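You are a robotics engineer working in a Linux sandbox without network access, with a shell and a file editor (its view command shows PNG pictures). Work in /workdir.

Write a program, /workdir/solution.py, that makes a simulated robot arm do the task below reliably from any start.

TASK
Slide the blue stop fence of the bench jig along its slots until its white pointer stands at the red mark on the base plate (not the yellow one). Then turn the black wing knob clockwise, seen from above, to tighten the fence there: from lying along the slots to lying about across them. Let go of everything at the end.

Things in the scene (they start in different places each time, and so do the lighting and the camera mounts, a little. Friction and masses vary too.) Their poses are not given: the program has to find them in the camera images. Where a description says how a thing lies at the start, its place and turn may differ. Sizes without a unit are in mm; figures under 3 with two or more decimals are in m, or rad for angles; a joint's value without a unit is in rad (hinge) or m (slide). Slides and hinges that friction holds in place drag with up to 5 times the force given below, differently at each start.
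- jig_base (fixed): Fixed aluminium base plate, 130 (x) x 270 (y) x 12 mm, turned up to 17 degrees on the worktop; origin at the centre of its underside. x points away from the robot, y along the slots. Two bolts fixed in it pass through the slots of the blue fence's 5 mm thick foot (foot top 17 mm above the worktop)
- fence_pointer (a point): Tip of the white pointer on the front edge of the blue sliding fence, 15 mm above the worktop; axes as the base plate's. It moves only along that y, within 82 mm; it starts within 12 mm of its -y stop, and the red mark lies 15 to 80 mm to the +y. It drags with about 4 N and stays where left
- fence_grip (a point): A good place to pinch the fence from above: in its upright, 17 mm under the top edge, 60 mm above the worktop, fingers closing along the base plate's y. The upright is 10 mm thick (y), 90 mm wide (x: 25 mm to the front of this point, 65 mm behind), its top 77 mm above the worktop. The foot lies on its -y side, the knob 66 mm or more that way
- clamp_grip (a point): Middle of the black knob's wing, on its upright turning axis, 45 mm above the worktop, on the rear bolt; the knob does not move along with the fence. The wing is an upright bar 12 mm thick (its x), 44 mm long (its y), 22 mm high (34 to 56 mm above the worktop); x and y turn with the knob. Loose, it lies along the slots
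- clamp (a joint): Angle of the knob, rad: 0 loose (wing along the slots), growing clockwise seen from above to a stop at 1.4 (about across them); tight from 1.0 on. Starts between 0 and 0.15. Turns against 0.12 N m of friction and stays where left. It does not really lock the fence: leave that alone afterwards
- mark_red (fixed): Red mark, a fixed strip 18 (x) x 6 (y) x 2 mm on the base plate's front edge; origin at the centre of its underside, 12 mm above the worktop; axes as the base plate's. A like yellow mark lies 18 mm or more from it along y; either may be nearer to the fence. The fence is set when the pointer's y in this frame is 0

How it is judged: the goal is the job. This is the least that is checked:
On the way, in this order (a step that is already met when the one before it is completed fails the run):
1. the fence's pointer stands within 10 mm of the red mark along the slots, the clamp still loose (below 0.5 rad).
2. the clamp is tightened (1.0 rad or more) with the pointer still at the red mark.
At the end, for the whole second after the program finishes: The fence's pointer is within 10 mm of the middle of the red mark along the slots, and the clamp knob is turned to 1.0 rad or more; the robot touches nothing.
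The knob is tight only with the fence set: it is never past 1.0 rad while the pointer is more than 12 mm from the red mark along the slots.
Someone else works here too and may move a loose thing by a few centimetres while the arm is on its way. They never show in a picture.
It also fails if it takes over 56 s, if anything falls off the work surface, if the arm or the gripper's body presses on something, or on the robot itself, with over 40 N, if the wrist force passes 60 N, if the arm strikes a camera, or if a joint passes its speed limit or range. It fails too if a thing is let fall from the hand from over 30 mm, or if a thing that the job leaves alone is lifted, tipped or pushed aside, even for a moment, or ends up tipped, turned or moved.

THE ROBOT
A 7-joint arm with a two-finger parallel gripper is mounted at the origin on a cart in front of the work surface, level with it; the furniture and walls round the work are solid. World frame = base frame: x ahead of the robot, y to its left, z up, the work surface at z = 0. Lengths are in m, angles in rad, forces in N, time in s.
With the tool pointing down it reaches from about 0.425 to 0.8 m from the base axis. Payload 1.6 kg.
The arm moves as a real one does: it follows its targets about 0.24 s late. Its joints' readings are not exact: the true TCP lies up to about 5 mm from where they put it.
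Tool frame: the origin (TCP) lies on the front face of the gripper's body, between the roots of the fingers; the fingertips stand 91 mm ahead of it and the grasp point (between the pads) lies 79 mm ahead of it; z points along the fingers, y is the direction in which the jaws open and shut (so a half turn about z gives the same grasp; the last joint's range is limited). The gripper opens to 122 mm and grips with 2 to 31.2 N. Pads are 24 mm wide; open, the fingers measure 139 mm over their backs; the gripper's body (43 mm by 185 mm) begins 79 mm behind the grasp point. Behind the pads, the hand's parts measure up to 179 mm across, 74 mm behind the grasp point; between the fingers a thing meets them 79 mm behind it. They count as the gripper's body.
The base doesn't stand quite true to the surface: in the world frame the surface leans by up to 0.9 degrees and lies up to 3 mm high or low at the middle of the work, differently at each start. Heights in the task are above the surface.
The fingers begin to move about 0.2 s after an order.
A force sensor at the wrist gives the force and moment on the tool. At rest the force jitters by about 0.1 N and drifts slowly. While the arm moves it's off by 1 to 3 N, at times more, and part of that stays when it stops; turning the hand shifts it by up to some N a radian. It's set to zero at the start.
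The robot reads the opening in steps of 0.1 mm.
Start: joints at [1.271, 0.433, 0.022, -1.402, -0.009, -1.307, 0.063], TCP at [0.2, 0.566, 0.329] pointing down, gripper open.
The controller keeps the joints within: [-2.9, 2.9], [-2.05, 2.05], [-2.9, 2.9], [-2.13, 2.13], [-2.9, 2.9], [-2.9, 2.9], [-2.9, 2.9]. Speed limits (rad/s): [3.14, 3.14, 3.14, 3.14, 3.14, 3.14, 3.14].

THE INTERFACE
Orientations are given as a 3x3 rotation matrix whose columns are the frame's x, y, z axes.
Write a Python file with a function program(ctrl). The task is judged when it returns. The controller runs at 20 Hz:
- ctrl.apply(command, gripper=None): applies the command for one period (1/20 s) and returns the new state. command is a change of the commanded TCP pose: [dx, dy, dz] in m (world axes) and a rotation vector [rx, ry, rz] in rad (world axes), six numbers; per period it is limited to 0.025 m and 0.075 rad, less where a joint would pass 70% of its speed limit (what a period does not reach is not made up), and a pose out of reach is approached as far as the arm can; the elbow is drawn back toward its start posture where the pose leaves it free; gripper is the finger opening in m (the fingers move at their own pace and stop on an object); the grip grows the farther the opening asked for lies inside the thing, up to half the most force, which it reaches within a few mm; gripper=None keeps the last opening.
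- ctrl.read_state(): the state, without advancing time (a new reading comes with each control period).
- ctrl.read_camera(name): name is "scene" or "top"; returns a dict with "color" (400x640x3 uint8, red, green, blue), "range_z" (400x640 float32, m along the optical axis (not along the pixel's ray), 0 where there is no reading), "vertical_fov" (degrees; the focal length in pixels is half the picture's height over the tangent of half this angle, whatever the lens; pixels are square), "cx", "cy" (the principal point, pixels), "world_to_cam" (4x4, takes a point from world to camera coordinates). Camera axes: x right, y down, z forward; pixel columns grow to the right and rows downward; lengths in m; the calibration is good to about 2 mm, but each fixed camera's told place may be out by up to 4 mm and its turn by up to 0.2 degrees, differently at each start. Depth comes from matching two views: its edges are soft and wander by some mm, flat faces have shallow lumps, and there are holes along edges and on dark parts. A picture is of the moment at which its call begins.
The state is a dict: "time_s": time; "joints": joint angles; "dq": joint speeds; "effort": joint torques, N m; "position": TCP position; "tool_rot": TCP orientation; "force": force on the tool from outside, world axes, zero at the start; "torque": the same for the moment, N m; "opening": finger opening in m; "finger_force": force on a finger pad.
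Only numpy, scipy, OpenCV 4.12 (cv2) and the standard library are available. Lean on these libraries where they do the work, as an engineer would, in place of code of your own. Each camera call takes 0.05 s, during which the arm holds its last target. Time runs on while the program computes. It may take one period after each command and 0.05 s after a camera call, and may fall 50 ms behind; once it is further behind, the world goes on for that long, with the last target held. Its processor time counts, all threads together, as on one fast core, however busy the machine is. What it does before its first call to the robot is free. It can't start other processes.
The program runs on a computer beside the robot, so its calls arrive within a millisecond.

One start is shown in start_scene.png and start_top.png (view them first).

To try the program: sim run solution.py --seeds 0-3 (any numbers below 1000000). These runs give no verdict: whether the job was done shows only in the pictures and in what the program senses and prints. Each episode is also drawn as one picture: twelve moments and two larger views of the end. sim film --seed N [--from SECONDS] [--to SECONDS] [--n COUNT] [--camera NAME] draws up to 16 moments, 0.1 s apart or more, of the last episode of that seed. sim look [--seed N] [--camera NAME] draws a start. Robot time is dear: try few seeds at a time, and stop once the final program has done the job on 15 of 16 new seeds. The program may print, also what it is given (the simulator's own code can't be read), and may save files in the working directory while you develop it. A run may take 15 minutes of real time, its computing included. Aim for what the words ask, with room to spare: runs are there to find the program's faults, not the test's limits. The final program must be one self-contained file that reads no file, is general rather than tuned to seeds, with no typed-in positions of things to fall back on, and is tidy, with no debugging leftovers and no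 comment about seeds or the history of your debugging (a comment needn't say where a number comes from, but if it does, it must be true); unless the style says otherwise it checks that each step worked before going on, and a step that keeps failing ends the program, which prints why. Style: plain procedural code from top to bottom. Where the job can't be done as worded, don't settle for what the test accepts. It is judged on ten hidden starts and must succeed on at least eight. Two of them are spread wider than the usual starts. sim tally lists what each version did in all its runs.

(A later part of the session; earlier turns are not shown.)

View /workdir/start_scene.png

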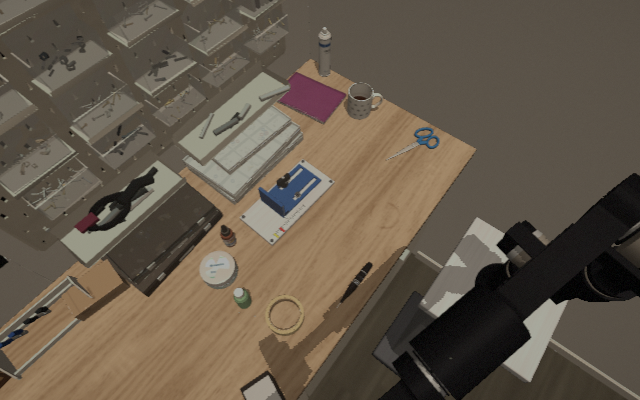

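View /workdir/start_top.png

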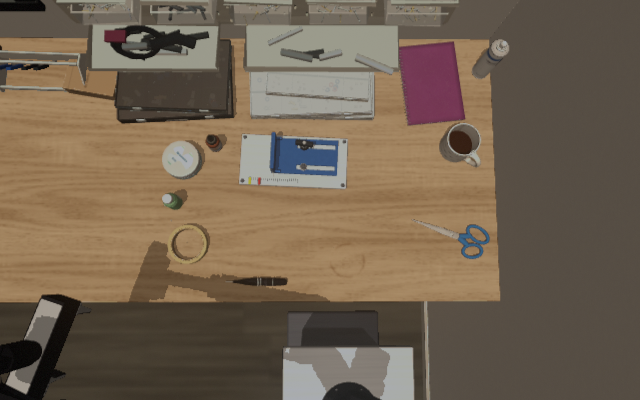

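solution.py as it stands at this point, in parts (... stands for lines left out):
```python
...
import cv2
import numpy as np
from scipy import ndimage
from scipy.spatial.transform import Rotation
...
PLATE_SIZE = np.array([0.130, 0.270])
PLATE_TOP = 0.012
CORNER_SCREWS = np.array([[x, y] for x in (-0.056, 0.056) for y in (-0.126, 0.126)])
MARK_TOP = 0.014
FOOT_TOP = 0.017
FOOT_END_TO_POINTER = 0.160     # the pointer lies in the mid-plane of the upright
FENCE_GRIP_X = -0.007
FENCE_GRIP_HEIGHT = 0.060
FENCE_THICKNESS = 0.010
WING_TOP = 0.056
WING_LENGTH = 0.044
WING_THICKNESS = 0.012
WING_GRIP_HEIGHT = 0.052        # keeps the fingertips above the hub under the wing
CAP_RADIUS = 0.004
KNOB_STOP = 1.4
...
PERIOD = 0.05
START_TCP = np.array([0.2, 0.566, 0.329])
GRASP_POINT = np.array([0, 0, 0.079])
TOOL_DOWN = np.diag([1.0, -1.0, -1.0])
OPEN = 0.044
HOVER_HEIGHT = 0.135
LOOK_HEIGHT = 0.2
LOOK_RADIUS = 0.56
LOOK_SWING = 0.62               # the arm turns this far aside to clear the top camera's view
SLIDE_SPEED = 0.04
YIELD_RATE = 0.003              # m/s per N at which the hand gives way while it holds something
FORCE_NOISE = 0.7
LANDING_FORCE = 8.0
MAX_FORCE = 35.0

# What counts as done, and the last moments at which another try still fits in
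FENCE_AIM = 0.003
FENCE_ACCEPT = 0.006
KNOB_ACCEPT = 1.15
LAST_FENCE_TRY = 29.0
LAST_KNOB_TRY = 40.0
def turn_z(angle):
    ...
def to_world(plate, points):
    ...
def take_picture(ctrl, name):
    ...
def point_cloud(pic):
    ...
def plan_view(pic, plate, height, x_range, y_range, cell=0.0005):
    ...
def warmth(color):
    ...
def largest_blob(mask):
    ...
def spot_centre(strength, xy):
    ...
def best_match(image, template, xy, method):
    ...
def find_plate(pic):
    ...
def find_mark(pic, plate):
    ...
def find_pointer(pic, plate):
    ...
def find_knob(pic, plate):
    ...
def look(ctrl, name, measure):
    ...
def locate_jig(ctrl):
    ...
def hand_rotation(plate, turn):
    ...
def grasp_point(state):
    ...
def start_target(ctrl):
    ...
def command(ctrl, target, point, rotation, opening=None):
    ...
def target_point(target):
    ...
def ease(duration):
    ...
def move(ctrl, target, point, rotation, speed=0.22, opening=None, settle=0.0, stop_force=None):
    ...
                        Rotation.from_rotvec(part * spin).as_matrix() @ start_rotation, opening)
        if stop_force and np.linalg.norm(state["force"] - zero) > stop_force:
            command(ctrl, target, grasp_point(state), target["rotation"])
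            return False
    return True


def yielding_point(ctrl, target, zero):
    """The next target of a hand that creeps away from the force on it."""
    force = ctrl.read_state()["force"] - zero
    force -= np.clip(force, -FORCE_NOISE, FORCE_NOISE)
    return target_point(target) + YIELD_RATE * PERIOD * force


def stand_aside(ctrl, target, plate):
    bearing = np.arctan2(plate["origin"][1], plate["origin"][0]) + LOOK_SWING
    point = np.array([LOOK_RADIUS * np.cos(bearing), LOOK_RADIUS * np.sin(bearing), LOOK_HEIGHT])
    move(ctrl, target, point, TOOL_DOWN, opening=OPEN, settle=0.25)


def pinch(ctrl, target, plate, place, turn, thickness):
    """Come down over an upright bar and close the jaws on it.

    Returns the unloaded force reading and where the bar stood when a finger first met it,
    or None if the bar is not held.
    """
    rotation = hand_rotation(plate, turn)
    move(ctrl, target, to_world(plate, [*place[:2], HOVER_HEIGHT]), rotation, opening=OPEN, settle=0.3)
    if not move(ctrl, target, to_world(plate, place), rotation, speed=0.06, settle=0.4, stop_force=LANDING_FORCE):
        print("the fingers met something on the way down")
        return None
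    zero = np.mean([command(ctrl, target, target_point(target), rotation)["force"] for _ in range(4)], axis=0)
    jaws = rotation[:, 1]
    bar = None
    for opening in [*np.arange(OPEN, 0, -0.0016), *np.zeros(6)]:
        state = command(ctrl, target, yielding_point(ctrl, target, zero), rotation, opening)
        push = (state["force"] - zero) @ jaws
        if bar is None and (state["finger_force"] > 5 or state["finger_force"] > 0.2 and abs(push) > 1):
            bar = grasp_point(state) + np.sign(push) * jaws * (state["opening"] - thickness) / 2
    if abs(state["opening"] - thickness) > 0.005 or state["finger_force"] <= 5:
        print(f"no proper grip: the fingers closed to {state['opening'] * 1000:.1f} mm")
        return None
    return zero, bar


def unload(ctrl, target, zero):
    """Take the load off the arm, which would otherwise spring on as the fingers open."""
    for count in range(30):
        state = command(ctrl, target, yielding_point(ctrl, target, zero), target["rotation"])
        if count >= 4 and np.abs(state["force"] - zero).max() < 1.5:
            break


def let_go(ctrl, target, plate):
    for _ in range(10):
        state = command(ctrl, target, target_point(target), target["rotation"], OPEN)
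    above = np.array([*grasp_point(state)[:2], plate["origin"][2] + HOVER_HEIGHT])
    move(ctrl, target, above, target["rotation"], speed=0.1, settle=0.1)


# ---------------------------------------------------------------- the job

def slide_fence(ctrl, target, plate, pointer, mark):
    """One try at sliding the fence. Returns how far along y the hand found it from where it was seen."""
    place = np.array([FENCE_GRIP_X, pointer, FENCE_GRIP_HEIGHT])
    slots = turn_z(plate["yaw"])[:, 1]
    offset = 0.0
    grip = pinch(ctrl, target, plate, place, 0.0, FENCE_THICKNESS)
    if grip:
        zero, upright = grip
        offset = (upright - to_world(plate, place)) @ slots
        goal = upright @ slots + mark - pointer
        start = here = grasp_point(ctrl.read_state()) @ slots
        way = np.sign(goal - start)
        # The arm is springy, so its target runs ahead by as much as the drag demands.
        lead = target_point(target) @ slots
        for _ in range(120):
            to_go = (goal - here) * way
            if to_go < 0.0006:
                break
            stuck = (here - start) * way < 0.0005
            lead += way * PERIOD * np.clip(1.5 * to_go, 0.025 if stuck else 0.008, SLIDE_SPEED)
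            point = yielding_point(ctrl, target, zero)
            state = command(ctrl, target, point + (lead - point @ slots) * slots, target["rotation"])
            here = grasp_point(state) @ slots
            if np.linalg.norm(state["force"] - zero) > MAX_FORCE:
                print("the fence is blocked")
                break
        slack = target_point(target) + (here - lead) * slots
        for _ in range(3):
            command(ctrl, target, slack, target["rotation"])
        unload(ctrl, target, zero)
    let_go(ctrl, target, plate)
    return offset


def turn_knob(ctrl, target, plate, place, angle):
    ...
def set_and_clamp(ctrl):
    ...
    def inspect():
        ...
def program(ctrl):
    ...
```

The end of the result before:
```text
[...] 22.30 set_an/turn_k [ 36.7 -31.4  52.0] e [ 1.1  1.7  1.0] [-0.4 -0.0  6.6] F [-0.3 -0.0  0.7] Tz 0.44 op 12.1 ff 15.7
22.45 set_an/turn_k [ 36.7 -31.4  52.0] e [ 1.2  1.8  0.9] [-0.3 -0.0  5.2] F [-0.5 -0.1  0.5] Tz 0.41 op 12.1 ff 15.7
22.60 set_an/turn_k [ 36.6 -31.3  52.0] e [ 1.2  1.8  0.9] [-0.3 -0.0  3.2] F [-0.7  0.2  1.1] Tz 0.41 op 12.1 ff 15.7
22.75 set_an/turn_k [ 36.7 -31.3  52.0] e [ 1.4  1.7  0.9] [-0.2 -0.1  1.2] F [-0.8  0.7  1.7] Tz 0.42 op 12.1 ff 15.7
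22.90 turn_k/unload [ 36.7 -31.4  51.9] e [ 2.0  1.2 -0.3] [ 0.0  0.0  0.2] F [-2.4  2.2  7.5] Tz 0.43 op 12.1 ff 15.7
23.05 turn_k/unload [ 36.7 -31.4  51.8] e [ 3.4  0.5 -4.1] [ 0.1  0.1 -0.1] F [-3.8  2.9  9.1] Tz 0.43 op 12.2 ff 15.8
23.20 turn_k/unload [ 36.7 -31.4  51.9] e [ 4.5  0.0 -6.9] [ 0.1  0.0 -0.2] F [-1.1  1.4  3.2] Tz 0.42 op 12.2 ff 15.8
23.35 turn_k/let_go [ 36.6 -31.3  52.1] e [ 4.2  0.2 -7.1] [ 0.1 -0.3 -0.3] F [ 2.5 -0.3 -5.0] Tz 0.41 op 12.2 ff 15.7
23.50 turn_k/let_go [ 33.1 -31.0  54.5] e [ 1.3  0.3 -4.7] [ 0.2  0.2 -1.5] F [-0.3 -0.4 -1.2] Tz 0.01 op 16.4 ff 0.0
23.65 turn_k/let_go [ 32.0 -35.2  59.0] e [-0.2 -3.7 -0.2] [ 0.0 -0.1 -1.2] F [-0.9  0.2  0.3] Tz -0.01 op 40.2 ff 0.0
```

```bash
cd /workdir; cat > eff.py <<'E'
import pickle,sys,numpy as np
np.set_printoptions(precision=2,suppress=True,linewidth=200,sign=' ',floatmode='fixed')
log,pics,o,yaw=pickle.load(open(sys.argv[1],'rb'))
for t,s,p,Rc in log:
    if float(sys.argv[2])<s['time_s']<float(sys.argv[3]):
        P=s['position'];az=lambda P:np.arctan2(P[1],P[0]);r=np.hypot(*P[:2])
        print(f"{s['time_s']:.2f} {t} cmd {az(p)*r*1e3:.1f} pos {az(P)*r*1e3:.1f} e {(az(p)-az(P))*r*1e3:.1f} Ft {np.cross(P,s['force'])[2]/r:.1f} q1,3,5",s['joints'][[0,2,4]]*1e3,'eff',s['effort'])
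E
python3 eff.py data/r5863_520.pkl 28.7 31.2; echo; python3 eff.py data/r5863_520.pkl 6.9 10.5; echo;  python3 eff.py data/r5064_407.pkl 9.5 12.8 | awk 'NR%2'
```

```text
28.75 slide_/pinch cmd 120.8 pos 120.9 e -0.1 Ft 0.0 q1,3,5 [261.58  -8.13   6.73] eff [ -2.03 -18.58  -0.14   4.31  -0.93   0.10  -0.03]
28.80 slide_/pinch cmd 120.8 pos 120.9 e -0.1 Ft -0.0 q1,3,5 [261.42  -7.94   6.64] eff [ -2.07 -18.86  -0.15   4.24  -0.90   0.14  -0.03]
28.85 slide_/pinch cmd 120.8 pos 120.9 e -0.1 Ft 0.2 q1,3,5 [261.28  -7.76   6.55] eff [ -2.07 -19.06  -0.11   4.20  -0.92   0.11  -0.09]
28.90 set_an/slide_ cmd 122.0 pos 120.9 e 1.1 Ft 0.0 q1,3,5 [261.17  -7.60   6.38] eff [ -2.09 -19.37  -0.20   4.21  -0.96   0.12  -0.15]
28.95 set_an/slide_ cmd 123.2 pos 120.9 e 2.3 Ft 0.2 q1,3,5 [261.10  -7.46   6.26] eff [ -2.02 -19.41  -0.16   4.33  -0.96   0.12  -0.12]
29.00 set_an/slide_ cmd 124.4 pos 120.9 e 3.5 Ft 0.1 q1,3,5 [261.11  -7.35   5.92] eff [ -1.23 -19.21  -0.14   4.50  -0.91   0.07  -0.07]
29.05 set_an/slide_ cmd 125.5 pos 120.9 e 4.6 Ft 0.2 q1,3,5 [261.08  -7.21   5.69] eff [ -0.21 -18.81  -0.09   4.98  -0.94  -0.06  -0.01]
29.10 set_an/slide_ cmd 126.7 pos 120.9 e 5.8 Ft 0.1 q1,3,5 [261.07  -7.04   5.35] eff [  0.95 -18.34  -0.14   5.56  -0.91  -0.28   0.04]
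29.15 set_an/slide_ cmd 127.9 pos 121.0 e 6.9 Ft -0.3 q1,3,5 [261.06  -6.88   4.95] eff [  1.61 -17.68  -0.09   6.25  -0.92  -0.27   0.06]
29.20 set_an/slide_ cmd 129.1 pos 121.1 e 8.0 Ft -1.1 q1,3,5 [261.67  -7.01   3.78] eff [  1.83 -16.97   0.18   7.19  -0.75  -0.41   0.06]
29.25 set_an/slide_ cmd 130.2 pos 121.1 e 9.1 Ft -1.3 q1,3,5 [261.99  -6.99   2.89] eff [  1.83 -16.07   0.22   8.19  -0.58  -0.52   0.10]
29.30 set_an/slide_ cmd 131.4 pos 121.0 e 10.4 Ft -0.8 q1,3,5 [261.21  -6.44   3.47] eff [  1.78 -15.00   0.09   8.78  -0.58  -0.58   0.04]
29.35 set_an/slide_ cmd 132.6 pos 121.0 e 11.6 Ft -0.7 q1,3,5 [260.56  -5.81   3.59] eff [  1.77 -14.75   0.06   9.25  -0.62  -0.54   0.08]
29.40 set_an/slide_ cmd 133.8 pos 121.1 e 12.7 Ft -1.1 q1,3,5 [260.67  -5.90   3.52] eff [  2.90 -14.87   0.38   9.52  -0.71  -0.34   0.07]
29.45 set_an/slide_ cmd 135.0 pos 121.4 e 13.6 Ft -3.1 q1,3,5 [262.93  -6.51  -0.75] eff [  3.16 -15.02   0.68   9.99  -0.35  -0.28   0.04]
29.50 set_an/slide_ cmd 136.2 pos 121.9 e 14.3 Ft -3.1 q1,3,5 [265.48  -6.68  -6.87] eff [  3.52 -15.42   1.05  10.18   0.08  -0.21   0.11]
29.55 set_an/slide_ cmd 137.3 pos 122.2 e 15.1 Ft -3.6 q1,3,5 [268.59  -9.64  -6.95] eff [  3.28 -15.53   1.22  10.42   0.45  -0.08   0.13]
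29.60 set_an/slide_ cmd 138.5 pos 122.3 e 16.2 Ft -5.0 q1,3,5 [270.76 -11.99  -6.58] eff [  4.49 -15.38   1.99  10.74   0.68   0.31   0.09]
29.65 set_an/slide_ cmd 139.8 pos 123.9 e 15.8 Ft -4.3 q1,3,5 [272.96 -12.13  -5.35] eff [  4.95 -14.95   2.58  10.72   0.68   0.70   0.06]
29.70 set_an/slide_ cmd 140.4 pos 127.2 e 13.2 Ft -3.8 q1,3,5 [276.05 -10.39  -3.97] eff [  4.30 -14.66   2.22  10.54   0.59   0.82   0.09]
29.75 set_an/slide_ cmd 126.7 pos 131.2 e -4.5 Ft -3.5 q1,3,5 [279.49  -7.96  -2.57] eff [  3.56 -14.41   1.78  10.27   0.63   0.91   0.09]
29.80 set_an/slide_ cmd 126.9 pos 134.6 e -7.7 Ft -3.0 q1,3,5 [282.20  -5.47  -1.51] eff [  2.44 -14.43   1.08   9.68   0.53   0.99   0.03]
29.85 set_an/slide_ cmd 127.0 pos 136.5 e -9.4 Ft -3.1 q1,3,5 [281.99  -2.50  -0.10] eff [ -0.74 -16.98   1.10   7.71   0.44   0.99  -0.07]
29.90 slide_/unload cmd 126.7 pos 136.5 e -9.8 Ft -2.6 q1,3,5 [281.19  -2.05   1.37] eff [ -1.16 -18.47   1.05   5.96   0.35   1.26  -0.06]
29.95 slide_/unload cmd 126.4 pos 136.1 e -9.8 Ft -2.1 q1,3,5 [279.30  -2.01   6.14] eff [ -0.97 -19.62   0.89   4.99   0.26   1.63  -0.06]
30.00 slide_/unload cmd 126.1 pos 135.8 e -9.7 Ft -1.0 q1,3,5 [277.58  -1.88  10.30] eff [ -1.19 -20.79   0.75   4.43   0.19   1.64  -0.09]
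30.05 slide_/unload cmd 126.1 pos 135.8 e -9.7 Ft -1.8 q1,3,5 [276.35  -0.23   9.41] eff [ -1.49 -22.05   0.77   3.96   0.21   1.74  -0.13]
30.10 slide_/unload cmd 125.9 pos 135.7 e -9.8 Ft -0.8 q1,3,5 [ 275.19    0.75   10.01] eff [ -1.28 -22.45   0.70   3.62   0.25   1.67  -0.14]
30.15 slide_/unload cmd 125.9 pos 135.7 e -9.8 Ft -1.4 q1,3,5 [ 274.46    1.70    9.61] eff [ -1.36 -23.03   0.63   3.69   0.26   1.41  -0.21]
30.20 slide_/unload cmd 125.8 pos 135.6 e -9.8 Ft -0.9 q1,3,5 [ 273.88    2.07   10.16] eff [ -1.30 -24.38   0.50   3.70   0.40   1.12  -0.19]
30.25 slide_/unload cmd 125.7 pos 135.6 e -9.8 Ft -1.3 q1,3,5 [ 273.72    2.20   10.27] eff [ -1.55 -26.05   0.46   3.81   0.27   0.59  -0.21]
30.30 slide_/unload cmd 125.7 pos 135.5 e -9.9 Ft -1.0 q1,3,5 [ 273.43    2.40   10.51] eff [ -1.54 -27.82   0.05   3.74  -0.03   0.05  -0.21]
30.35 slide_/unload cmd 125.6 pos 135.4 e -9.8 Ft -0.3 q1,3,5 [ 273.03    2.61   11.05] eff [ -1.77 -28.79  -0.56   4.19  -0.60  -0.35  -0.21]
30.40 slide_/let_go cmd 125.6 pos 135.4 e -9.8 Ft 0.3 q1,3,5 [ 272.63    3.01   11.12] eff [ -1.79 -30.80  -1.31   4.07  -0.82  -1.13  -0.23]
30.45 slide_/let_go cmd 125.6 pos 135.4 e -9.9 Ft -0.1 q1,3,5 [ 273.05    3.13    9.73] eff [ -1.81 -33.12  -2.07   3.86  -0.81  -1.98  -0.39]
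30.50 slide_/let_go cmd 125.6 pos 135.4 e -9.9 Ft -0.6 q1,3,5 [ 273.17    3.31    9.00] eff [ -1.82 -34.75  -2.30   3.70  -0.83  -2.58  -0.35]
30.55 slide_/let_go cmd 125.5 pos 135.4 e -9.8 Ft 0.1 q1,3,5 [ 272.77    3.52    9.46] eff [ -1.80 -35.26  -2.26   3.61  -0.89  -2.70  -0.32]
30.60 slide_/let_go cmd 124.8 pos 134.5 e -9.7 Ft -0.0 q1,3,5 [ 274.54    2.19    7.85] eff [ -1.85 -27.68  -2.06   5.04  -0.62  -0.30  -0.04]
30.65 slide_/let_go cmd 124.3 pos 134.9 e -10.5 Ft 0.9 q1,3,5 [ 276.36    2.07    7.72] eff [ -1.96 -26.90  -2.66   5.57  -0.78   0.16   0.02]
30.70 slide_/let_go cmd 124.5 pos 135.7 e -11.2 Ft 1.5 q1,3,5 [ 276.51    2.97    7.68] eff [ -3.47 -29.33  -3.30   4.39  -0.96   0.20   0.09]
30.75 slide_/let_go cmd 124.6 pos 134.0 e -9.4 Ft 0.3 q1,3,5 [ 274.73    2.03    5.96] eff [ -2.33 -28.76  -3.11   4.35  -0.78  -0.09   0.11]
30.80 slide_/let_go cmd 124.6 pos 131.2 e -6.6 Ft -0.2 q1,3,5 [ 272.34    0.00    4.60] eff [ -1.65 -28.49  -2.41   4.46  -0.64  -0.36   0.08]
30.85 slide_/let_go cmd 124.5 pos 128.9 e -4.4 Ft -0.4 q1,3,5 [270.13  -1.42   4.22] eff [ -1.58 -28.62  -2.32   4.59  -0.63  -0.32   0.05]
30.90 let_go/move cmd 124.5 pos 127.4 e -2.9 Ft -0.3 q1,3,5 [268.41  -2.20   3.95] eff [ -1.70 -28.64  -2.50   4.57  -0.63  -0.27   0.11]
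30.95 let_go/move cmd 124.7 pos 126.5 e -1.8 Ft -0.3 q1,3,5 [267.20  -2.52   3.82] eff [ -1.73 -28.66  -2.59   4.58  -0.62  -0.34   0.02]
31.00 let_go/move cmd 124.9 pos 125.7 e -0.8 Ft -0.1 q1,3,5 [266.33  -2.74   3.59] eff [ -1.76 -29.04  -2.60   4.78  -0.66  -0.32   0.14]
31.05 let_go/move cmd 125.2 pos 125.2 e -0.0 Ft -0.2 q1,3,5 [265.69  -2.77   3.46] eff [ -1.92 -29.45  -2.68   5.52  -0.68  -0.36   0.06]
31.10 let_go/move cmd 125.6 pos 124.8 e 0.8 Ft -0.0 q1,3,5 [265.25  -2.86   3.26] eff [ -1.86 -29.64  -2.66   6.94  -0.61  -0.34   0.11]
31.15 let_go/move cmd 125.9 pos 124.3 e 1.5 Ft -0.2 q1,3,5 [265.02  -2.95   2.98] eff [ -1.77 -29.66  -2.69   9.10  -0.61  -0.38   0.08]

6.95 slide_/pinch cmd 106.0 pos 105.4 e 0.6 Ft -0.8 q1,3,5 [274.58 -62.21  45.12] eff [ -1.94 -28.95   0.03   4.57  -0.50   0.26   0.10]
7.00 slide_/pinch cmd 106.0 pos 104.6 e 1.3 Ft -0.6 q1,3,5 [272.91 -61.45  44.45] eff [ -1.57 -28.90  -0.00   4.74  -0.53   0.33   0.09]
7.05 slide_/pinch cmd 105.9 pos 103.8 e 2.2 Ft -0.7 q1,3,5 [270.68 -60.38  44.19] eff [ -1.57 -28.95  -0.03   4.66  -0.62   0.31   0.06]
7.10 slide_/pinch cmd 105.9 pos 102.9 e 3.0 Ft -0.6 q1,3,5 [268.48 -59.21  43.53] eff [ -1.54 -28.89  -0.00   4.53  -0.60   0.32   0.13]
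7.15 slide_/pinch cmd 105.9 pos 102.2 e 3.7 Ft -0.6 q1,3,5 [266.56 -58.16  42.66] eff [ -1.60 -28.93  -0.02   4.67  -0.51   0.24   0.06]
7.20 slide_/pinch cmd 105.8 pos 101.4 e 4.5 Ft -0.5 q1,3,5 [264.58 -57.13  41.91] eff [ -1.54 -28.90   0.11   4.70  -0.52   0.36   0.08]
7.25 slide_/pinch cmd 105.8 pos 100.8 e 5.0 Ft -0.9 q1,3,5 [263.03 -56.53  42.33] eff [ -0.46 -28.71   0.35   4.90  -0.72   0.50   0.14]
7.30 slide_/pinch cmd 105.8 pos 101.0 e 4.8 Ft -2.6 q1,3,5 [263.69 -55.88  39.11] eff [ -0.46 -28.89   0.50   5.05  -0.29   0.54   0.16]
7.35 slide_/pinch cmd 105.6 pos 100.9 e 4.6 Ft -1.6 q1,3,5 [262.94 -55.28  39.59] eff [ -0.05 -28.71   0.63   5.01  -0.57   0.62   0.07]
7.40 slide_/pinch cmd 105.5 pos 101.1 e 4.4 Ft -2.8 q1,3,5 [263.26 -54.53  36.89] eff [  0.27 -28.84   0.80   5.14  -0.27   0.74   0.10]
7.45 slide_/pinch cmd 105.2 pos 101.1 e 4.1 Ft -2.7 q1,3,5 [263.03 -53.68  35.45] eff [  0.44 -28.80   0.93   5.28  -0.40   0.84   0.08]
7.50 slide_/pinch cmd 105.0 pos 101.2 e 3.8 Ft -2.9 q1,3,5 [262.91 -52.94  33.96] eff [  0.55 -28.81   1.00   5.33  -0.30   0.85   0.06]
7.55 slide_/pinch cmd 104.7 pos 101.3 e 3.3 Ft -2.8 q1,3,5 [263.06 -51.83  30.89] eff [  0.56 -28.89   0.98   5.45  -0.12   1.01   0.04]
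7.60 slide_/pinch cmd 104.4 pos 101.4 e 3.0 Ft -3.3 q1,3,5 [262.90 -51.06  29.41] eff [  0.33 -28.95   1.21   5.54   0.18   1.05   0.11]
7.65 set_an/slide_ cmd 106.2 pos 101.4 e 4.8 Ft -3.0 q1,3,5 [262.82 -51.04  29.56] eff [  0.03 -28.97   1.21   5.56   0.46   1.01  -0.01]
7.70 set_an/slide_ cmd 108.0 pos 101.4 e 6.6 Ft -3.4 q1,3,5 [262.91 -51.22  29.88] eff [  0.39 -29.17   1.20   5.58   0.49   1.06   0.06]
7.75 set_an/slide_ cmd 109.7 pos 101.3 e 8.4 Ft -3.0 q1,3,5 [262.79 -51.44  30.67] eff [  1.42 -29.24   1.19   5.72   0.37   1.05   0.16]
7.80 set_an/slide_ cmd 111.5 pos 101.3 e 10.2 Ft -3.1 q1,3,5 [262.87 -51.47  30.66] eff [  2.81 -29.13   1.22   6.10   0.47   1.08   0.12]
7.85 set_an/slide_ cmd 113.3 pos 101.4 e 11.9 Ft -4.0 q1,3,5 [262.52 -50.74  30.07] eff [  4.13 -28.71   1.83   6.68   0.46   1.11   0.11]
7.90 set_an/slide_ cmd 115.1 pos 102.1 e 13.0 Ft -4.1 q1,3,5 [262.91 -49.71  29.52] eff [  4.50 -28.12   2.10   7.32   0.50   0.98   0.11]
7.95 set_an/slide_ cmd 116.9 pos 103.8 e 13.0 Ft -4.5 q1,3,5 [264.30 -48.14  29.24] eff [  4.38 -27.37   2.06   8.15   0.49   0.84   0.13]
8.00 set_an/slide_ cmd 118.5 pos 106.1 e 12.4 Ft -4.6 q1,3,5 [266.35 -46.31  28.86] eff [  4.29 -26.48   2.03   9.09   0.47   0.50   0.19]
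8.05 set_an/slide_ cmd 120.0 pos 108.4 e 11.6 Ft -4.9 q1,3,5 [268.56 -44.66  28.63] eff [  4.38 -25.42   2.08   9.00   0.36   0.01   0.16]
8.10 set_an/slide_ cmd 121.3 pos 110.8 e 10.5 Ft -5.0 q1,3,5 [270.86 -43.05  28.65] eff [  4.44 -24.20   2.06   9.51   0.22  -0.35   0.11]
8.15 set_an/slide_ cmd 122.4 pos 113.3 e 9.1 Ft -5.5 q1,3,5 [273.27 -41.30  28.79] eff [  4.35 -22.85   1.91   9.95   0.08  -0.28   0.13]
8.20 set_an/slide_ cmd 123.3 pos 115.9 e 7.5 Ft -4.7 q1,3,5 [275.68 -39.52  28.62] eff [  4.11 -21.22   1.72  10.55   0.02  -0.36   0.19]
8.25 set_an/slide_ cmd 124.1 pos 118.0 e 6.0 Ft -4.5 q1,3,5 [277.72 -37.86  27.97] eff [  4.24 -19.38   1.51  10.81   0.10  -0.73   0.14]
8.30 set_an/slide_ cmd 124.6 pos 119.7 e 4.9 Ft -5.0 q1,3,5 [279.31 -36.54  27.37] eff [  4.51 -18.52   1.54  11.31   0.08  -0.89   0.14]
8.35 set_an/slide_ cmd 124.9 pos 121.0 e 4.0 Ft -5.2 q1,3,5 [280.54 -35.58  26.71] eff [  4.47 -18.50   1.57  11.26   0.03  -0.83   0.10]
8.40 set_an/slide_ cmd 125.2 pos 122.0 e 3.2 Ft -5.0 q1,3,5 [281.50 -34.74  26.22] eff [  4.38 -17.71   1.59  11.15   0.06  -0.64   0.20]
8.45 set_an/slide_ cmd 125.5 pos 122.9 e 2.6 Ft -4.6 q1,3,5 [282.29 -33.96  25.89] eff [  4.27 -16.66   1.66  10.96   0.05  -0.26   0.07]
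8.50 set_an/slide_ cmd 125.9 pos 123.7 e 2.2 Ft -4.4 q1,3,5 [282.96 -33.21  25.17] eff [  4.00 -15.67   1.72  10.17   0.07  -0.13   0.11]
8.55 set_an/slide_ cmd 126.4 pos 124.3 e 2.1 Ft -4.2 q1,3,5 [283.35 -32.65  24.41] eff [  3.95 -14.51   1.86   9.47   0.04   0.45   0.12]
8.60 set_an/slide_ cmd 126.8 pos 124.8 e 2.0 Ft -3.1 q1,3,5 [283.74 -32.26  24.47] eff [  3.83 -12.32   2.17   9.25  -0.04   1.26   0.07]
8.65 set_an/slide_ cmd 127.3 pos 125.7 e 1.6 Ft -2.6 q1,3,5 [284.43 -31.60  24.44] eff [  3.28 -10.50   2.13   8.87  -0.09   1.90   0.08]
8.70 set_an/slide_ cmd 125.3 pos 126.8 e -1.5 Ft -2.7 q1,3,5 [285.27 -30.61  24.33] eff [ 2.74 -9.53  1.95  8.54 -0.09  2.17  0.10]
8.75 set_an/slide_ cmd 125.3 pos 127.8 e -2.4 Ft -2.5 q1,3,5 [285.93 -29.61  24.08] eff [ 2.41 -9.33  1.67  8.46 -0.20  2.32  0.07]
8.80 set_an/slide_ cmd 125.4 pos 128.3 e -2.9 Ft -2.0 q1,3,5 [285.99 -28.71  23.90] eff [ 1.87 -9.41  1.65  8.37 -0.15  2.36  0.06]
8.85 slide_/unload cmd 125.2 pos 128.4 e -3.1 Ft -2.5 q1,3,5 [285.85 -28.31  23.47] eff [ 1.36 -9.77  1.81  8.22 -0.22  2.39  0.10]
8.90 slide_/unload cmd 125.0 pos 128.4 e -3.4 Ft -2.3 q1,3,5 [285.83 -28.03  22.92] eff [  0.97 -11.03   1.97   7.81  -0.16   2.41   0.05]
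8.95 slide_/unload cmd 124.8 pos 128.6 e -3.8 Ft -2.0 q1,3,5 [285.86 -27.64  22.60] eff [  0.74 -13.63   1.90   7.35  -0.15   2.30   0.07]
9.00 slide_/unload cmd 124.6 pos 128.7 e -4.1 Ft -2.3 q1,3,5 [285.87 -27.29  22.32] eff [  0.51 -17.24   1.87   6.76  -0.20   1.88   0.04]
9.05 slide_/unload cmd 124.4 pos 128.8 e -4.4 Ft -2.2 q1,3,5 [285.86 -27.03  22.03] eff [  0.37 -20.60   1.92   6.02  -0.22   1.36   0.01]
9.10 slide_/unload cmd 124.2 pos 128.9 e -4.6 Ft -2.6 q1,3,5 [285.77 -26.74  21.69] eff [  0.23 -22.43   1.83   5.12  -0.13   1.13   0.03]
9.15 slide_/unload cmd 124.0 pos 128.9 e -4.9 Ft -2.9 q1,3,5 [285.58 -26.40  21.35] eff [  0.04 -25.38   1.67   4.90  -0.17   0.78   0.04]
9.20 slide_/unload cmd 123.6 pos 128.9 e -5.2 Ft -3.4 q1,3,5 [285.47 -26.01  20.77] eff [ -0.11 -27.66   1.60   5.03  -0.07   0.20  -0.03]
9.25 slide_/unload cmd 123.2 pos 128.9 e -5.6 Ft -3.5 q1,3,5 [285.24 -25.49  20.18] eff [ -0.28 -29.93   1.31   4.79  -0.07  -0.38  -0.15]
9.30 slide_/unload cmd 122.8 pos 128.7 e -5.9 Ft -3.4 q1,3,5 [284.54 -24.86  20.51] eff [ -0.27 -30.90   1.02   5.12  -0.23  -0.35  -0.08]
9.35 slide_/unload cmd 122.5 pos 128.7 e -6.2 Ft -4.0 q1,3,5 [283.16 -22.81  19.12] eff [  0.01 -33.30   1.05   4.58   0.04  -1.31  -0.18]
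9.40 slide_/unload cmd 122.0 pos 128.6 e -6.6 Ft -4.2 q1,3,5 [281.49 -20.89  18.74] eff [  0.32 -34.69   1.03   4.43  -0.02  -2.13  -0.17]
9.45 slide_/unload cmd 121.6 pos 128.6 e -7.0 Ft -4.4 q1,3,5 [280.03 -19.12  18.21] eff [  0.33 -35.22   1.25   4.27   0.08  -2.21  -0.16]
9.50 slide_/unload cmd 121.1 pos 128.5 e -7.4 Ft -3.9 q1,3,5 [279.05 -18.32  18.65] eff [  0.02 -34.81   0.78   4.05  -0.10  -2.28  -0.18]
9.55 slide_/unload cmd 120.7 pos 128.4 e -7.7 Ft -3.0 q1,3,5 [278.17 -17.48  18.86] eff [ -0.26 -32.59   0.65   4.28  -0.24  -2.09  -0.16]
9.60 slide_/unload cmd 120.5 pos 128.4 e -7.9 Ft -3.1 q1,3,5 [277.28 -16.55  18.82] eff [ -0.46 -29.67   0.54   4.84  -0.21  -1.73  -0.21]
9.65 slide_/unload cmd 120.2 pos 128.3 e -8.1 Ft -2.7 q1,3,5 [276.38 -15.61  18.75] eff [ -0.63 -26.44   0.39   5.41  -0.26  -1.26  -0.23]
9.70 slide_/unload cmd 120.0 pos 128.3 e -8.3 Ft -2.1 q1,3,5 [275.55 -14.68  18.64] eff [ -0.81 -23.06   0.32   6.23  -0.25  -1.16  -0.18]
9.75 slide_/unload cmd 119.8 pos 128.3 e -8.4 Ft -2.0 q1,3,5 [274.70 -13.79  18.60] eff [ -0.99 -19.72   0.24   7.00  -0.30  -0.92  -0.22]
9.80 slide_/unload cmd 119.7 pos 128.2 e -8.5 Ft -1.7 q1,3,5 [273.95 -12.94  18.43] eff [ -1.09 -16.48   0.25   7.90  -0.38  -0.81  -0.21]
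9.85 slide_/unload cmd 119.6 pos 128.2 e -8.5 Ft -1.3 q1,3,5 [273.28 -12.54  19.16] eff [ -1.42 -15.51   0.12   8.25  -0.34  -0.78  -0.21]
9.90 slide_/unload cmd 119.6 pos 128.0 e -8.5 Ft -0.2 q1,3,5 [272.38 -12.62  21.55] eff [ -1.59 -14.13  -0.29   8.02  -0.33  -0.84  -0.25]
9.95 slide_/let_go cmd 119.6 pos 127.9 e -8.3 Ft 0.3 q1,3,5 [271.51 -12.60  23.73] eff [ -1.81 -12.53  -0.73   7.72  -0.52  -0.36  -0.15]
10.00 slide_/let_go cmd 119.6 pos 128.1 e -8.4 Ft 0.2 q1,3,5 [272.15 -12.67  22.15] eff [ -1.77 -11.50  -1.17   7.09  -0.58   0.05  -0.30]
10.05 slide_/let_go cmd 119.7 pos 128.3 e -8.7 Ft -1.2 q1,3,5 [273.53 -13.06  19.51] eff [ -1.77 -10.80  -1.23   6.41  -0.41   0.39  -0.32]
10.10 slide_/let_go cmd 119.7 pos 128.3 e -8.6 Ft 0.3 q1,3,5 [272.99 -12.88  20.42] eff [-1.77 -9.79 -1.04  6.66 -0.60  0.54 -0.26]
10.15 slide_/let_go cmd 119.9 pos 128.4 e -8.5 Ft -0.6 q1,3,5 [272.66 -12.43  19.49] eff [ -1.85 -15.04  -1.00   7.12  -0.54   0.21   0.06]
10.20 slide_/let_go cmd 119.9 pos 128.4 e -8.6 Ft 0.1 q1,3,5 [272.89 -12.33  18.91] eff [ -1.86 -16.02  -1.29   7.20  -0.68   0.21   0.07]
10.25 slide_/let_go cmd 119.7 pos 128.4 e -8.7 Ft -0.4 q1,3,5 [273.27 -12.05  17.31] eff [ -2.43 -13.58  -1.62   7.19  -0.68   0.23   0.11]
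10.30 slide_/let_go cmd 119.7 pos 127.9 e -8.2 Ft 0.3 q1,3,5 [272.54 -11.89  16.62] eff [ -3.00 -14.38  -1.95   7.14  -0.72   0.33   0.08]
10.35 slide_/let_go cmd 119.7 pos 126.1 e -6.4 Ft 0.3 q1,3,5 [270.34 -12.33  15.01] eff [ -1.98 -14.87  -2.18   7.13  -0.65   0.30   0.08]
10.40 slide_/let_go cmd 119.8 pos 124.5 e -4.7 Ft -0.2 q1,3,5 [267.92 -12.48  13.93] eff [ -1.59 -14.18  -2.33   7.13  -0.60   0.31   0.07]
10.45 let_go/move cmd 119.9 pos 123.5 e -3.6 Ft 0.2 q1,3,5 [266.25 -12.40  13.32] eff [ -1.72 -14.39  -2.55   7.09  -0.64   0.27   0.06]

9.55 set_an/slide_ cmd 138.9 pos 135.2 e 3.7 Ft -2.3 q1,3,5 [355.35 -61.53  33.81] eff [  2.96 -16.86   0.66  14.67  -0.83   0.73  -0.07]
9.65 set_an/slide_ cmd 140.4 pos 137.4 e 3.0 Ft -2.9 q1,3,5 [357.99 -60.22  32.40] eff [  3.08 -16.61   0.71  14.51  -0.84   0.76  -0.07]
9.75 set_an/slide_ cmd 142.1 pos 139.8 e 2.3 Ft -2.1 q1,3,5 [360.25 -58.57  31.93] eff [  2.62 -15.72   0.62  14.21  -0.85   1.02  -0.07]
9.85 set_an/slide_ cmd 143.4 pos 141.9 e 1.5 Ft -1.7 q1,3,5 [362.20 -56.93  31.25] eff [  2.52 -15.91   0.54  14.35  -0.97   0.99  -0.12]
9.95 set_an/slide_ cmd 143.9 pos 143.3 e 0.6 Ft -2.0 q1,3,5 [363.56 -55.83  30.05] eff [  2.87 -16.70   0.61  14.58  -0.87   0.78  -0.11]
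10.05 let_go/relax cmd 142.1 pos 144.1 e -2.0 Ft -2.2 q1,3,5 [364.21 -54.84  29.19] eff [  2.58 -16.60   0.56  14.36  -0.96   0.87  -0.11]
10.15 let_go/relax cmd 142.8 pos 144.3 e -1.5 Ft -2.0 q1,3,5 [364.17 -54.24  28.49] eff [  0.97 -16.19   0.75  13.89  -0.87   1.35  -0.11]
10.25 let_go/relax cmd 142.7 pos 144.5 e -1.8 Ft -2.4 q1,3,5 [364.15 -53.70  27.77] eff [  0.87 -16.34   0.72  13.87  -0.85   1.32  -0.06]
10.35 let_go/relax cmd 142.9 pos 144.8 e -1.9 Ft -2.1 q1,3,5 [364.12 -53.01  27.18] eff [  0.55 -16.78   0.81  13.97  -0.89   1.26  -0.14]
10.45 let_go/relax cmd 143.2 pos 145.0 e -1.8 Ft -2.1 q1,3,5 [364.08 -52.38  26.51] eff [ -0.36 -16.51   0.81  13.85  -0.85   1.23  -0.15]
10.55 let_go/relax cmd 143.4 pos 145.3 e -1.9 Ft -2.1 q1,3,5 [364.04 -51.58  25.82] eff [ -0.64 -16.32   0.82  13.69  -0.80   1.29  -0.10]
10.65 let_go/relax cmd 143.7 pos 145.3 e -1.6 Ft -2.0 q1,3,5 [363.21 -50.58  25.64] eff [ -0.72 -15.93   0.72  13.81  -0.94   1.27  -0.18]
10.75 let_go/relax cmd 143.9 pos 145.3 e -1.4 Ft -1.5 q1,3,5 [362.34 -49.59  25.32] eff [ -0.92 -15.91   0.65  13.80  -0.97   1.19  -0.14]
10.85 let_go/relax cmd 144.0 pos 145.3 e -1.3 Ft -1.5 q1,3,5 [361.64 -48.75  24.99] eff [ -0.98 -16.08   0.56  13.83  -1.00   1.07  -0.13]
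10.95 let_go/relax cmd 144.0 pos 145.3 e -1.3 Ft -1.5 q1,3,5 [361.23 -48.15  24.48] eff [ -0.98 -16.91   0.60  13.72  -0.94   0.89  -0.24]
11.05 let_go/relax cmd 144.1 pos 145.3 e -1.3 Ft -1.5 q1,3,5 [360.89 -47.60  24.01] eff [ -1.04 -17.59   0.59  13.71  -0.96   0.89  -0.12]
11.15 let_go/relax cmd 144.1 pos 145.3 e -1.3 Ft -1.6 q1,3,5 [360.55 -47.08  23.56] eff [ -0.99 -17.81   0.59  13.61  -0.98   0.97  -0.14]
11.25 let_go/relax cmd 144.1 pos 145.3 e -1.2 Ft -1.2 q1,3,5 [360.18 -46.54  23.17] eff [ -0.96 -17.91   0.60  13.57  -1.02   0.97  -0.16]
11.35 let_go/relax cmd 144.0 pos 145.3 e -1.3 Ft -1.5 q1,3,5 [359.82 -46.03  22.79] eff [ -1.05 -18.13   0.67  13.50  -0.97   0.92  -0.13]
11.45 let_go/relax cmd 144.0 pos 145.3 e -1.4 Ft -1.7 q1,3,5 [359.50 -45.54  22.40] eff [ -1.01 -18.48   0.66  13.49  -0.95   0.94  -0.11]
11.55 let_go/relax cmd 143.9 pos 145.3 e -1.4 Ft -1.3 q1,3,5 [359.10 -45.05  22.10] eff [ -1.00 -18.71   0.67  13.47  -1.00   0.90  -0.12]
11.65 let_go/relax cmd 144.0 pos 145.3 e -1.3 Ft -1.5 q1,3,5 [358.74 -44.57  21.84] eff [ -1.03 -19.10   0.67  13.40  -1.00   0.85  -0.12]
11.75 let_go/relax cmd 144.1 pos 145.3 e -1.3 Ft -1.5 q1,3,5 [358.47 -44.15  21.47] eff [ -1.05 -19.48   0.64  13.27  -0.99   0.96  -0.10]
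11.85 let_go/relax cmd 144.2 pos 145.3 e -1.1 Ft -1.4 q1,3,5 [358.16 -43.72  21.15] eff [ -1.06 -19.57   0.70  13.24  -0.97   0.91  -0.14]
11.95 slide_/open_h cmd 144.2 pos 145.4 e -1.1 Ft -1.5 q1,3,5 [357.92 -43.32  20.81] eff [ -1.01 -19.73   0.64  13.18  -0.96   0.99  -0.11]
12.05 slide_/open_h cmd 144.2 pos 145.4 e -1.2 Ft -1.6 q1,3,5 [357.76 -43.00  20.42] eff [ -0.95 -19.93   0.69  13.12  -0.94   0.95  -0.13]
12.15 slide_/open_h cmd 146.0 pos 148.4 e -2.4 Ft 0.3 q1,3,5 [358.77 -41.69  18.05] eff [ -1.51 -20.71   0.34   7.44  -0.45   0.04   0.11]
12.25 slide_/open_h cmd 145.5 pos 150.0 e -4.6 Ft -0.7 q1,3,5 [361.92 -40.83  18.33] eff [ -1.75 -21.67   0.03   5.79  -0.37   0.10   0.08]
12.35 slide_/open_h cmd 145.9 pos 152.9 e -7.0 Ft 0.1 q1,3,5 [365.47 -40.16  18.40] eff [ -3.34 -22.67  -0.55   4.23  -0.32  -0.49   0.10]
12.45 lift/move cmd 145.1 pos 149.7 e -4.6 Ft -0.7 q1,3,5 [361.92 -40.48  17.91] eff [ -1.57 -23.97  -0.54   4.38  -0.31  -0.25   0.04]
12.55 lift/move cmd 144.4 pos 146.6 e -2.2 Ft -0.4 q1,3,5 [357.70 -40.29  18.36] eff [ -1.58 -27.25  -0.67   4.66  -0.34  -0.33   0.08]
12.65 lift/move cmd 144.2 pos 145.5 e -1.3 Ft -0.2 q1,3,5 [355.95 -40.23  18.30] eff [ -1.75 -27.20  -0.85   6.87  -0.53  -0.28   0.07]
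12.75 lift/move cmd 143.6 pos 144.3 e -0.7 Ft -0.1 q1,3,5 [355.13 -40.30  17.97] eff [ -1.82 -27.12  -0.97   9.56  -0.66  -0.29   0.06]
```

```bash
cd /workdir; python3 - <<'E'
s=open('solution.py').read()
a=s.index('def yielding_point');b=s.index('def stand_aside')
s=s[:a]+'''def yielding_point(ctrl, target, zero):
    """The next target of a hand that holds a fixed thing: towards where it is and is being pushed."""
    state = ctrl.read_state()
    unstrained = grasp_point(state) + GIVE * (state["force"] - zero)
    return target_point(target) + 0.3 * (unstrained - target_point(target))


'''+s[b:]
s=s.replace('''YIELD_RATE = 0.003              # m/s per N at which the hand gives way while it holds something
FORCE_NOISE = 0.7
''','''CREEP_SPEED = 0.008
GIVE = 0.0003                   # m/N by which the hand yields while it holds something
''')
s=s.replace('''    for opening in [*np.arange(OPEN, 0, -0.0016), *np.zeros(6)]:
        state = command(ctrl, target, yielding_point(ctrl, target, zero), rotation, opening)
''','''    for opening in [*np.arange(OPEN, 0, -0.0016), *np.zeros(6)]:
        point = yielding_point(ctrl, target, zero) if state["finger_force"] > 5 else target_point(target)
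        state = command(ctrl, target, point, rotation, opening)
''').replace('''    bar = None
''','''    state, bar = ctrl.read_state(), None
''')
a=s.index('def unload');b=s.index('def let_go')
s=s[:a]+'''def unload(ctrl, target, zero):
    """Take the strain off the arm, which would otherwise spring on as the fingers open."""
    for _ in range(2):
        command(ctrl, target, grasp_point(ctrl.read_state()), target["rotation"])
    for _ in range(8):
        command(ctrl, target, yielding_point(ctrl, target, zero), target["rotation"])


def drag(ctrl, target, zero, axis, goal):
    """Move the held thing along an axis until the grasp point's coordinate on it is `goal`."""
    start = here = grasp_point(ctrl.read_state()) @ axis
    way = np.sign(goal - start)
    ramp = start + (goal - start) * ease(0.9 + abs(goal - start) / SLIDE_SPEED)
    # Friction can leave the springy arm short of its target, which then creeps on past the goal.
    creep = goal + way * CREEP_SPEED * np.arange(0, 4, PERIOD) ** 1.5
    for lead in [*ramp, *np.full(10, goal), *creep]:
        point = yielding_point(ctrl, target, zero)
        state = command(ctrl, target, point + (lead - point @ axis) * axis, target["rotation"])
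        last, here = here, grasp_point(state) @ axis
        coast = (here - last) / PERIOD * STOPPING_TIME
        if (goal - here - coast) * way < 0.0005:
            return
        if np.linalg.norm(state["force"] - zero) > MAX_FORCE:
            break
    print("the slide ended short of its goal")


'''+s[b:]
s=s.replace('CREEP_SPEED = 0.008\n','CREEP_SPEED = 0.008\nSTOPPING_TIME = 0.15\n')
a=s.index('        goal = upright @');b=s.index('        unload(ctrl, target, zero)\n    let_go(ctrl, target, plate)\n    return offset')
s=s[:a]+'        drag(ctrl, target, zero, slots, upright @ slots + mark - pointer)\n'+s[b:]
open('solution.py','w').write(s)
E
cat solution.py > exp2.py; cat >> exp2.py <<'E'
def program(ctrl):
    target=start_target(ctrl);seen,plate=locate_jig(ctrl)
    stand_aside(ctrl,target,plate)
    p=find_pointer(take_picture(ctrl,'top'),seen)
    slots=turn_z(plate['yaw'])[:,1]
    zero,up=pinch(ctrl,target,plate,np.array([FENCE_GRIP_X,p,.06]),0,.01)
    g=up@slots
    for d in (15,25,-5,5,-4,-15,15,4,8,-8,-25,-5,40,-6):
        t=ctrl.read_state()['time_s']
        if t>46: break
        g0=grasp_point(ctrl.read_state())@slots;g=g0+d/1000
        drag(ctrl,target,zero,slots,g);s=ctrl.read_state();unload(ctrl,target,zero);e=ctrl.read_state()
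        print(d,f"err {(grasp_point(e)@slots-g)*1e3*np.sign(d):+.1f} t {s['time_s']-t:.1f}",((s['force']-zero)@turn_z(plate['yaw'])).round(1),((e['force']-zero)@turn_z(plate['yaw'])).round(1))
    let_go(ctrl,target,plate);stand_aside(ctrl,target,plate)
    print('cam',(find_pointer(take_picture(ctrl,'top'),seen)-p)*1e3,'arm',(grasp_point(e)-up)@slots*1e3)
E
sim run exp2.py --seeds 5-7
```

```text
seed 5: ran (41.62 s, 0.17 s of it while the program computed)
  peaks (forces smoothed over 0.04 s; joint_speed as a share of its limit): {'wrist_N': 10.14, 'joint_speed': 0.24}
  printed:
    15 err -1.0 t 1.2 [ 2.8 -4.  -8. ] [ 1.5 -3.8 -5.4]
    25 err -0.9 t 1.5 [-0.1 -3.9 -0.7] [ 0.2 -3.9 -0.8]
    -5 err -1.0 t 2.1 [ 1.8  4.4 -1.4] [ 2.8  4.2 -2.3]
    5 err +1.2 t 2.3 [-1.7 -4.3  0.9] [-0.3 -3.2  0.1]
    -4 err +0.2 t 2.1 [ 1.7  4.1 -1.8] [ 2.1  4.  -2.2]
    -15 err -1.2 t 1.1 [-0.4  4.1  0.5] [-0.2  3.7 -0.3]
    15 err -3.1 t 1.4 [-1.4 -3.6 -2.7] [-3.3 -3.7  0.8]
    4 err -1.4 t 1.1 [-1.2 -3.9 -0.4] [ 0.2 -4.3 -1.1]
    8 err -1.0 t 1.0 [-1.  -3.8 -1.1] [-0.8 -3.5 -1.1]
    -8 err -0.4 t 2.0 [ 1.7  4.2 -0.4] [ 1.3  4.4 -0.1]
    -25 err -0.9 t 1.4 [ 0.2  4.3 -0.8] [ 0.2  3.6 -0.6]
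    -5 err -0.1 t 0.9 [ 0.4  4.3 -0.7] [ 0.   3.8 -1.2]
    40 err -1.1 t 2.0 [-1.  -4.  -0.9] [-0.6 -3.6 -1.1]
    -6 err -0.1 t 2.6 [ 2.2  4.  -0.3] [ 3.7  3.9 -2.8]
    cam 40.500000000000036 arm 40.261867334150644
seed 6: ran (40.17 s, 0.17 s of it while the program computed)
  peaks (forces smoothed over 0.04 s; joint_speed as a share of its limit): {'wrist_N': 10.47, 'joint_speed': 0.22}
  printed:
    15 err -0.2 t 1.3 [ 1.3 -4.1 -6.2] [-0.3 -3.8 -1.8]
    25 err -0.6 t 1.5 [ 0.1 -4.5 -0.6] [ 0.2 -3.6  0.2]
    -5 err -0.6 t 1.9 [ 1.6  3.4 -1.7] [ 0.6  4.1 -0.6]
    5 err -0.2 t 2.0 [ 0.3 -3.8 -5.8] [-0.6 -3.7 -2.1]
    -4 err -0.1 t 2.1 [ 1.3  3.5 -1.1] [ 1.3  4.3 -0.3]
    -15 err -1.1 t 1.1 [ 0.1  3.6 -0.9] [ 0.   3.9 -0.8]
    15 err -3.0 t 1.3 [-1.5 -4.5 -1.4] [-2.8 -3.7  2. ]
    4 err -1.5 t 1.2 [ 3.1 -3.9 -4.5] [ 2.9 -4.2 -4.6]
    8 err -0.2 t 1.1 [ 1.6 -4.4 -3.8] [ 0.9 -3.7 -2.8]
    -8 err -0.9 t 1.8 [ 1.9  4.2 -0.7] [ 1.1  4.1 -1.5]
    -25 err -0.9 t 1.5 [-0.   4.4 -0.8] [ 0.1  3.5 -1. ]
    -5 err -0.4 t 0.9 [ 0.3  4.1 -0.7] [ 0.3  4.1 -1.1]
    40 err -1.4 t 1.9 [ 0.3 -4.  -0.5] [ 0.2 -3.8 -0.6]
    -6 err -0.5 t 1.9 [ 1.4  4.1 -0.9] [ 1.1  4.1 -0.8]
    cam 41.500000000000036 arm 41.49643535777802
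seed 7: ran (42.35 s, 0.15 s of it while the program computed)
  peaks (forces smoothed over 0.04 s; joint_speed as a share of its limit): {'wrist_N': 10.37, 'joint_speed': 0.35}
  printed:
    15 err -1.4 t 1.2 [-0.1 -3.9 -4.1] [-0.1 -4.  -2.4]
    25 err -1.0 t 1.5 [-0.2 -4.4 -0.1] [ 0.5 -3.8 -0.8]
    -5 err -0.2 t 2.4 [ 3.7  4.  -2.4] [ 3.7  3.7 -4.7]
    5 err +0.2 t 2.0 [-1.1 -4.   0.9] [-0.7 -4.1  0.3]
    -4 err +0.3 t 2.3 [ 2.7  4.3 -1.7] [ 4.1  4.2 -3.3]
    -15 err -1.1 t 1.2 [ 0.8  4.4 -0.5] [ 0.6  3.5 -0. ]
    15 err -1.6 t 1.4 [-1.5 -4.3 -0.8] [-1.9 -4.1  0.6]
    4 err -0.9 t 1.3 [ 0.4 -4.5 -4. ] [ 0.2 -4.2 -2.8]
    8 err -0.8 t 1.1 [ 0.1 -4.2 -0.2] [ 0.1 -3.8 -0.9]
    -8 err -0.6 t 2.8 [ 3.8  4.  -1.1] [ 4.1  3.7 -7.3]
    -25 err -2.2 t 1.4 [1.4 3.9 1.4] [1.2 2.8 0.4]
    -5 err -0.6 t 0.9 [ 1.   3.9 -0.6] [ 0.5  4.2 -0.7]
    40 err -2.4 t 1.8 [-1.1 -4.2 -0.8] [-0.5 -3.8 -1.1]
    -6 err -1.1 t 2.5 [ 3.5  4.  -1.8] [ 4.2  3.5 -6.6]
    cam 42.000000000000036 arm 41.6627230288029
seed 5 drawn, picture: /workdir/pics/film_16_5.png
seed 6 drawn, picture: /workdir/pics/film_16_6.png
seed 7 drawn, picture: /workdir/pics/film_16_7.png
3 run
```

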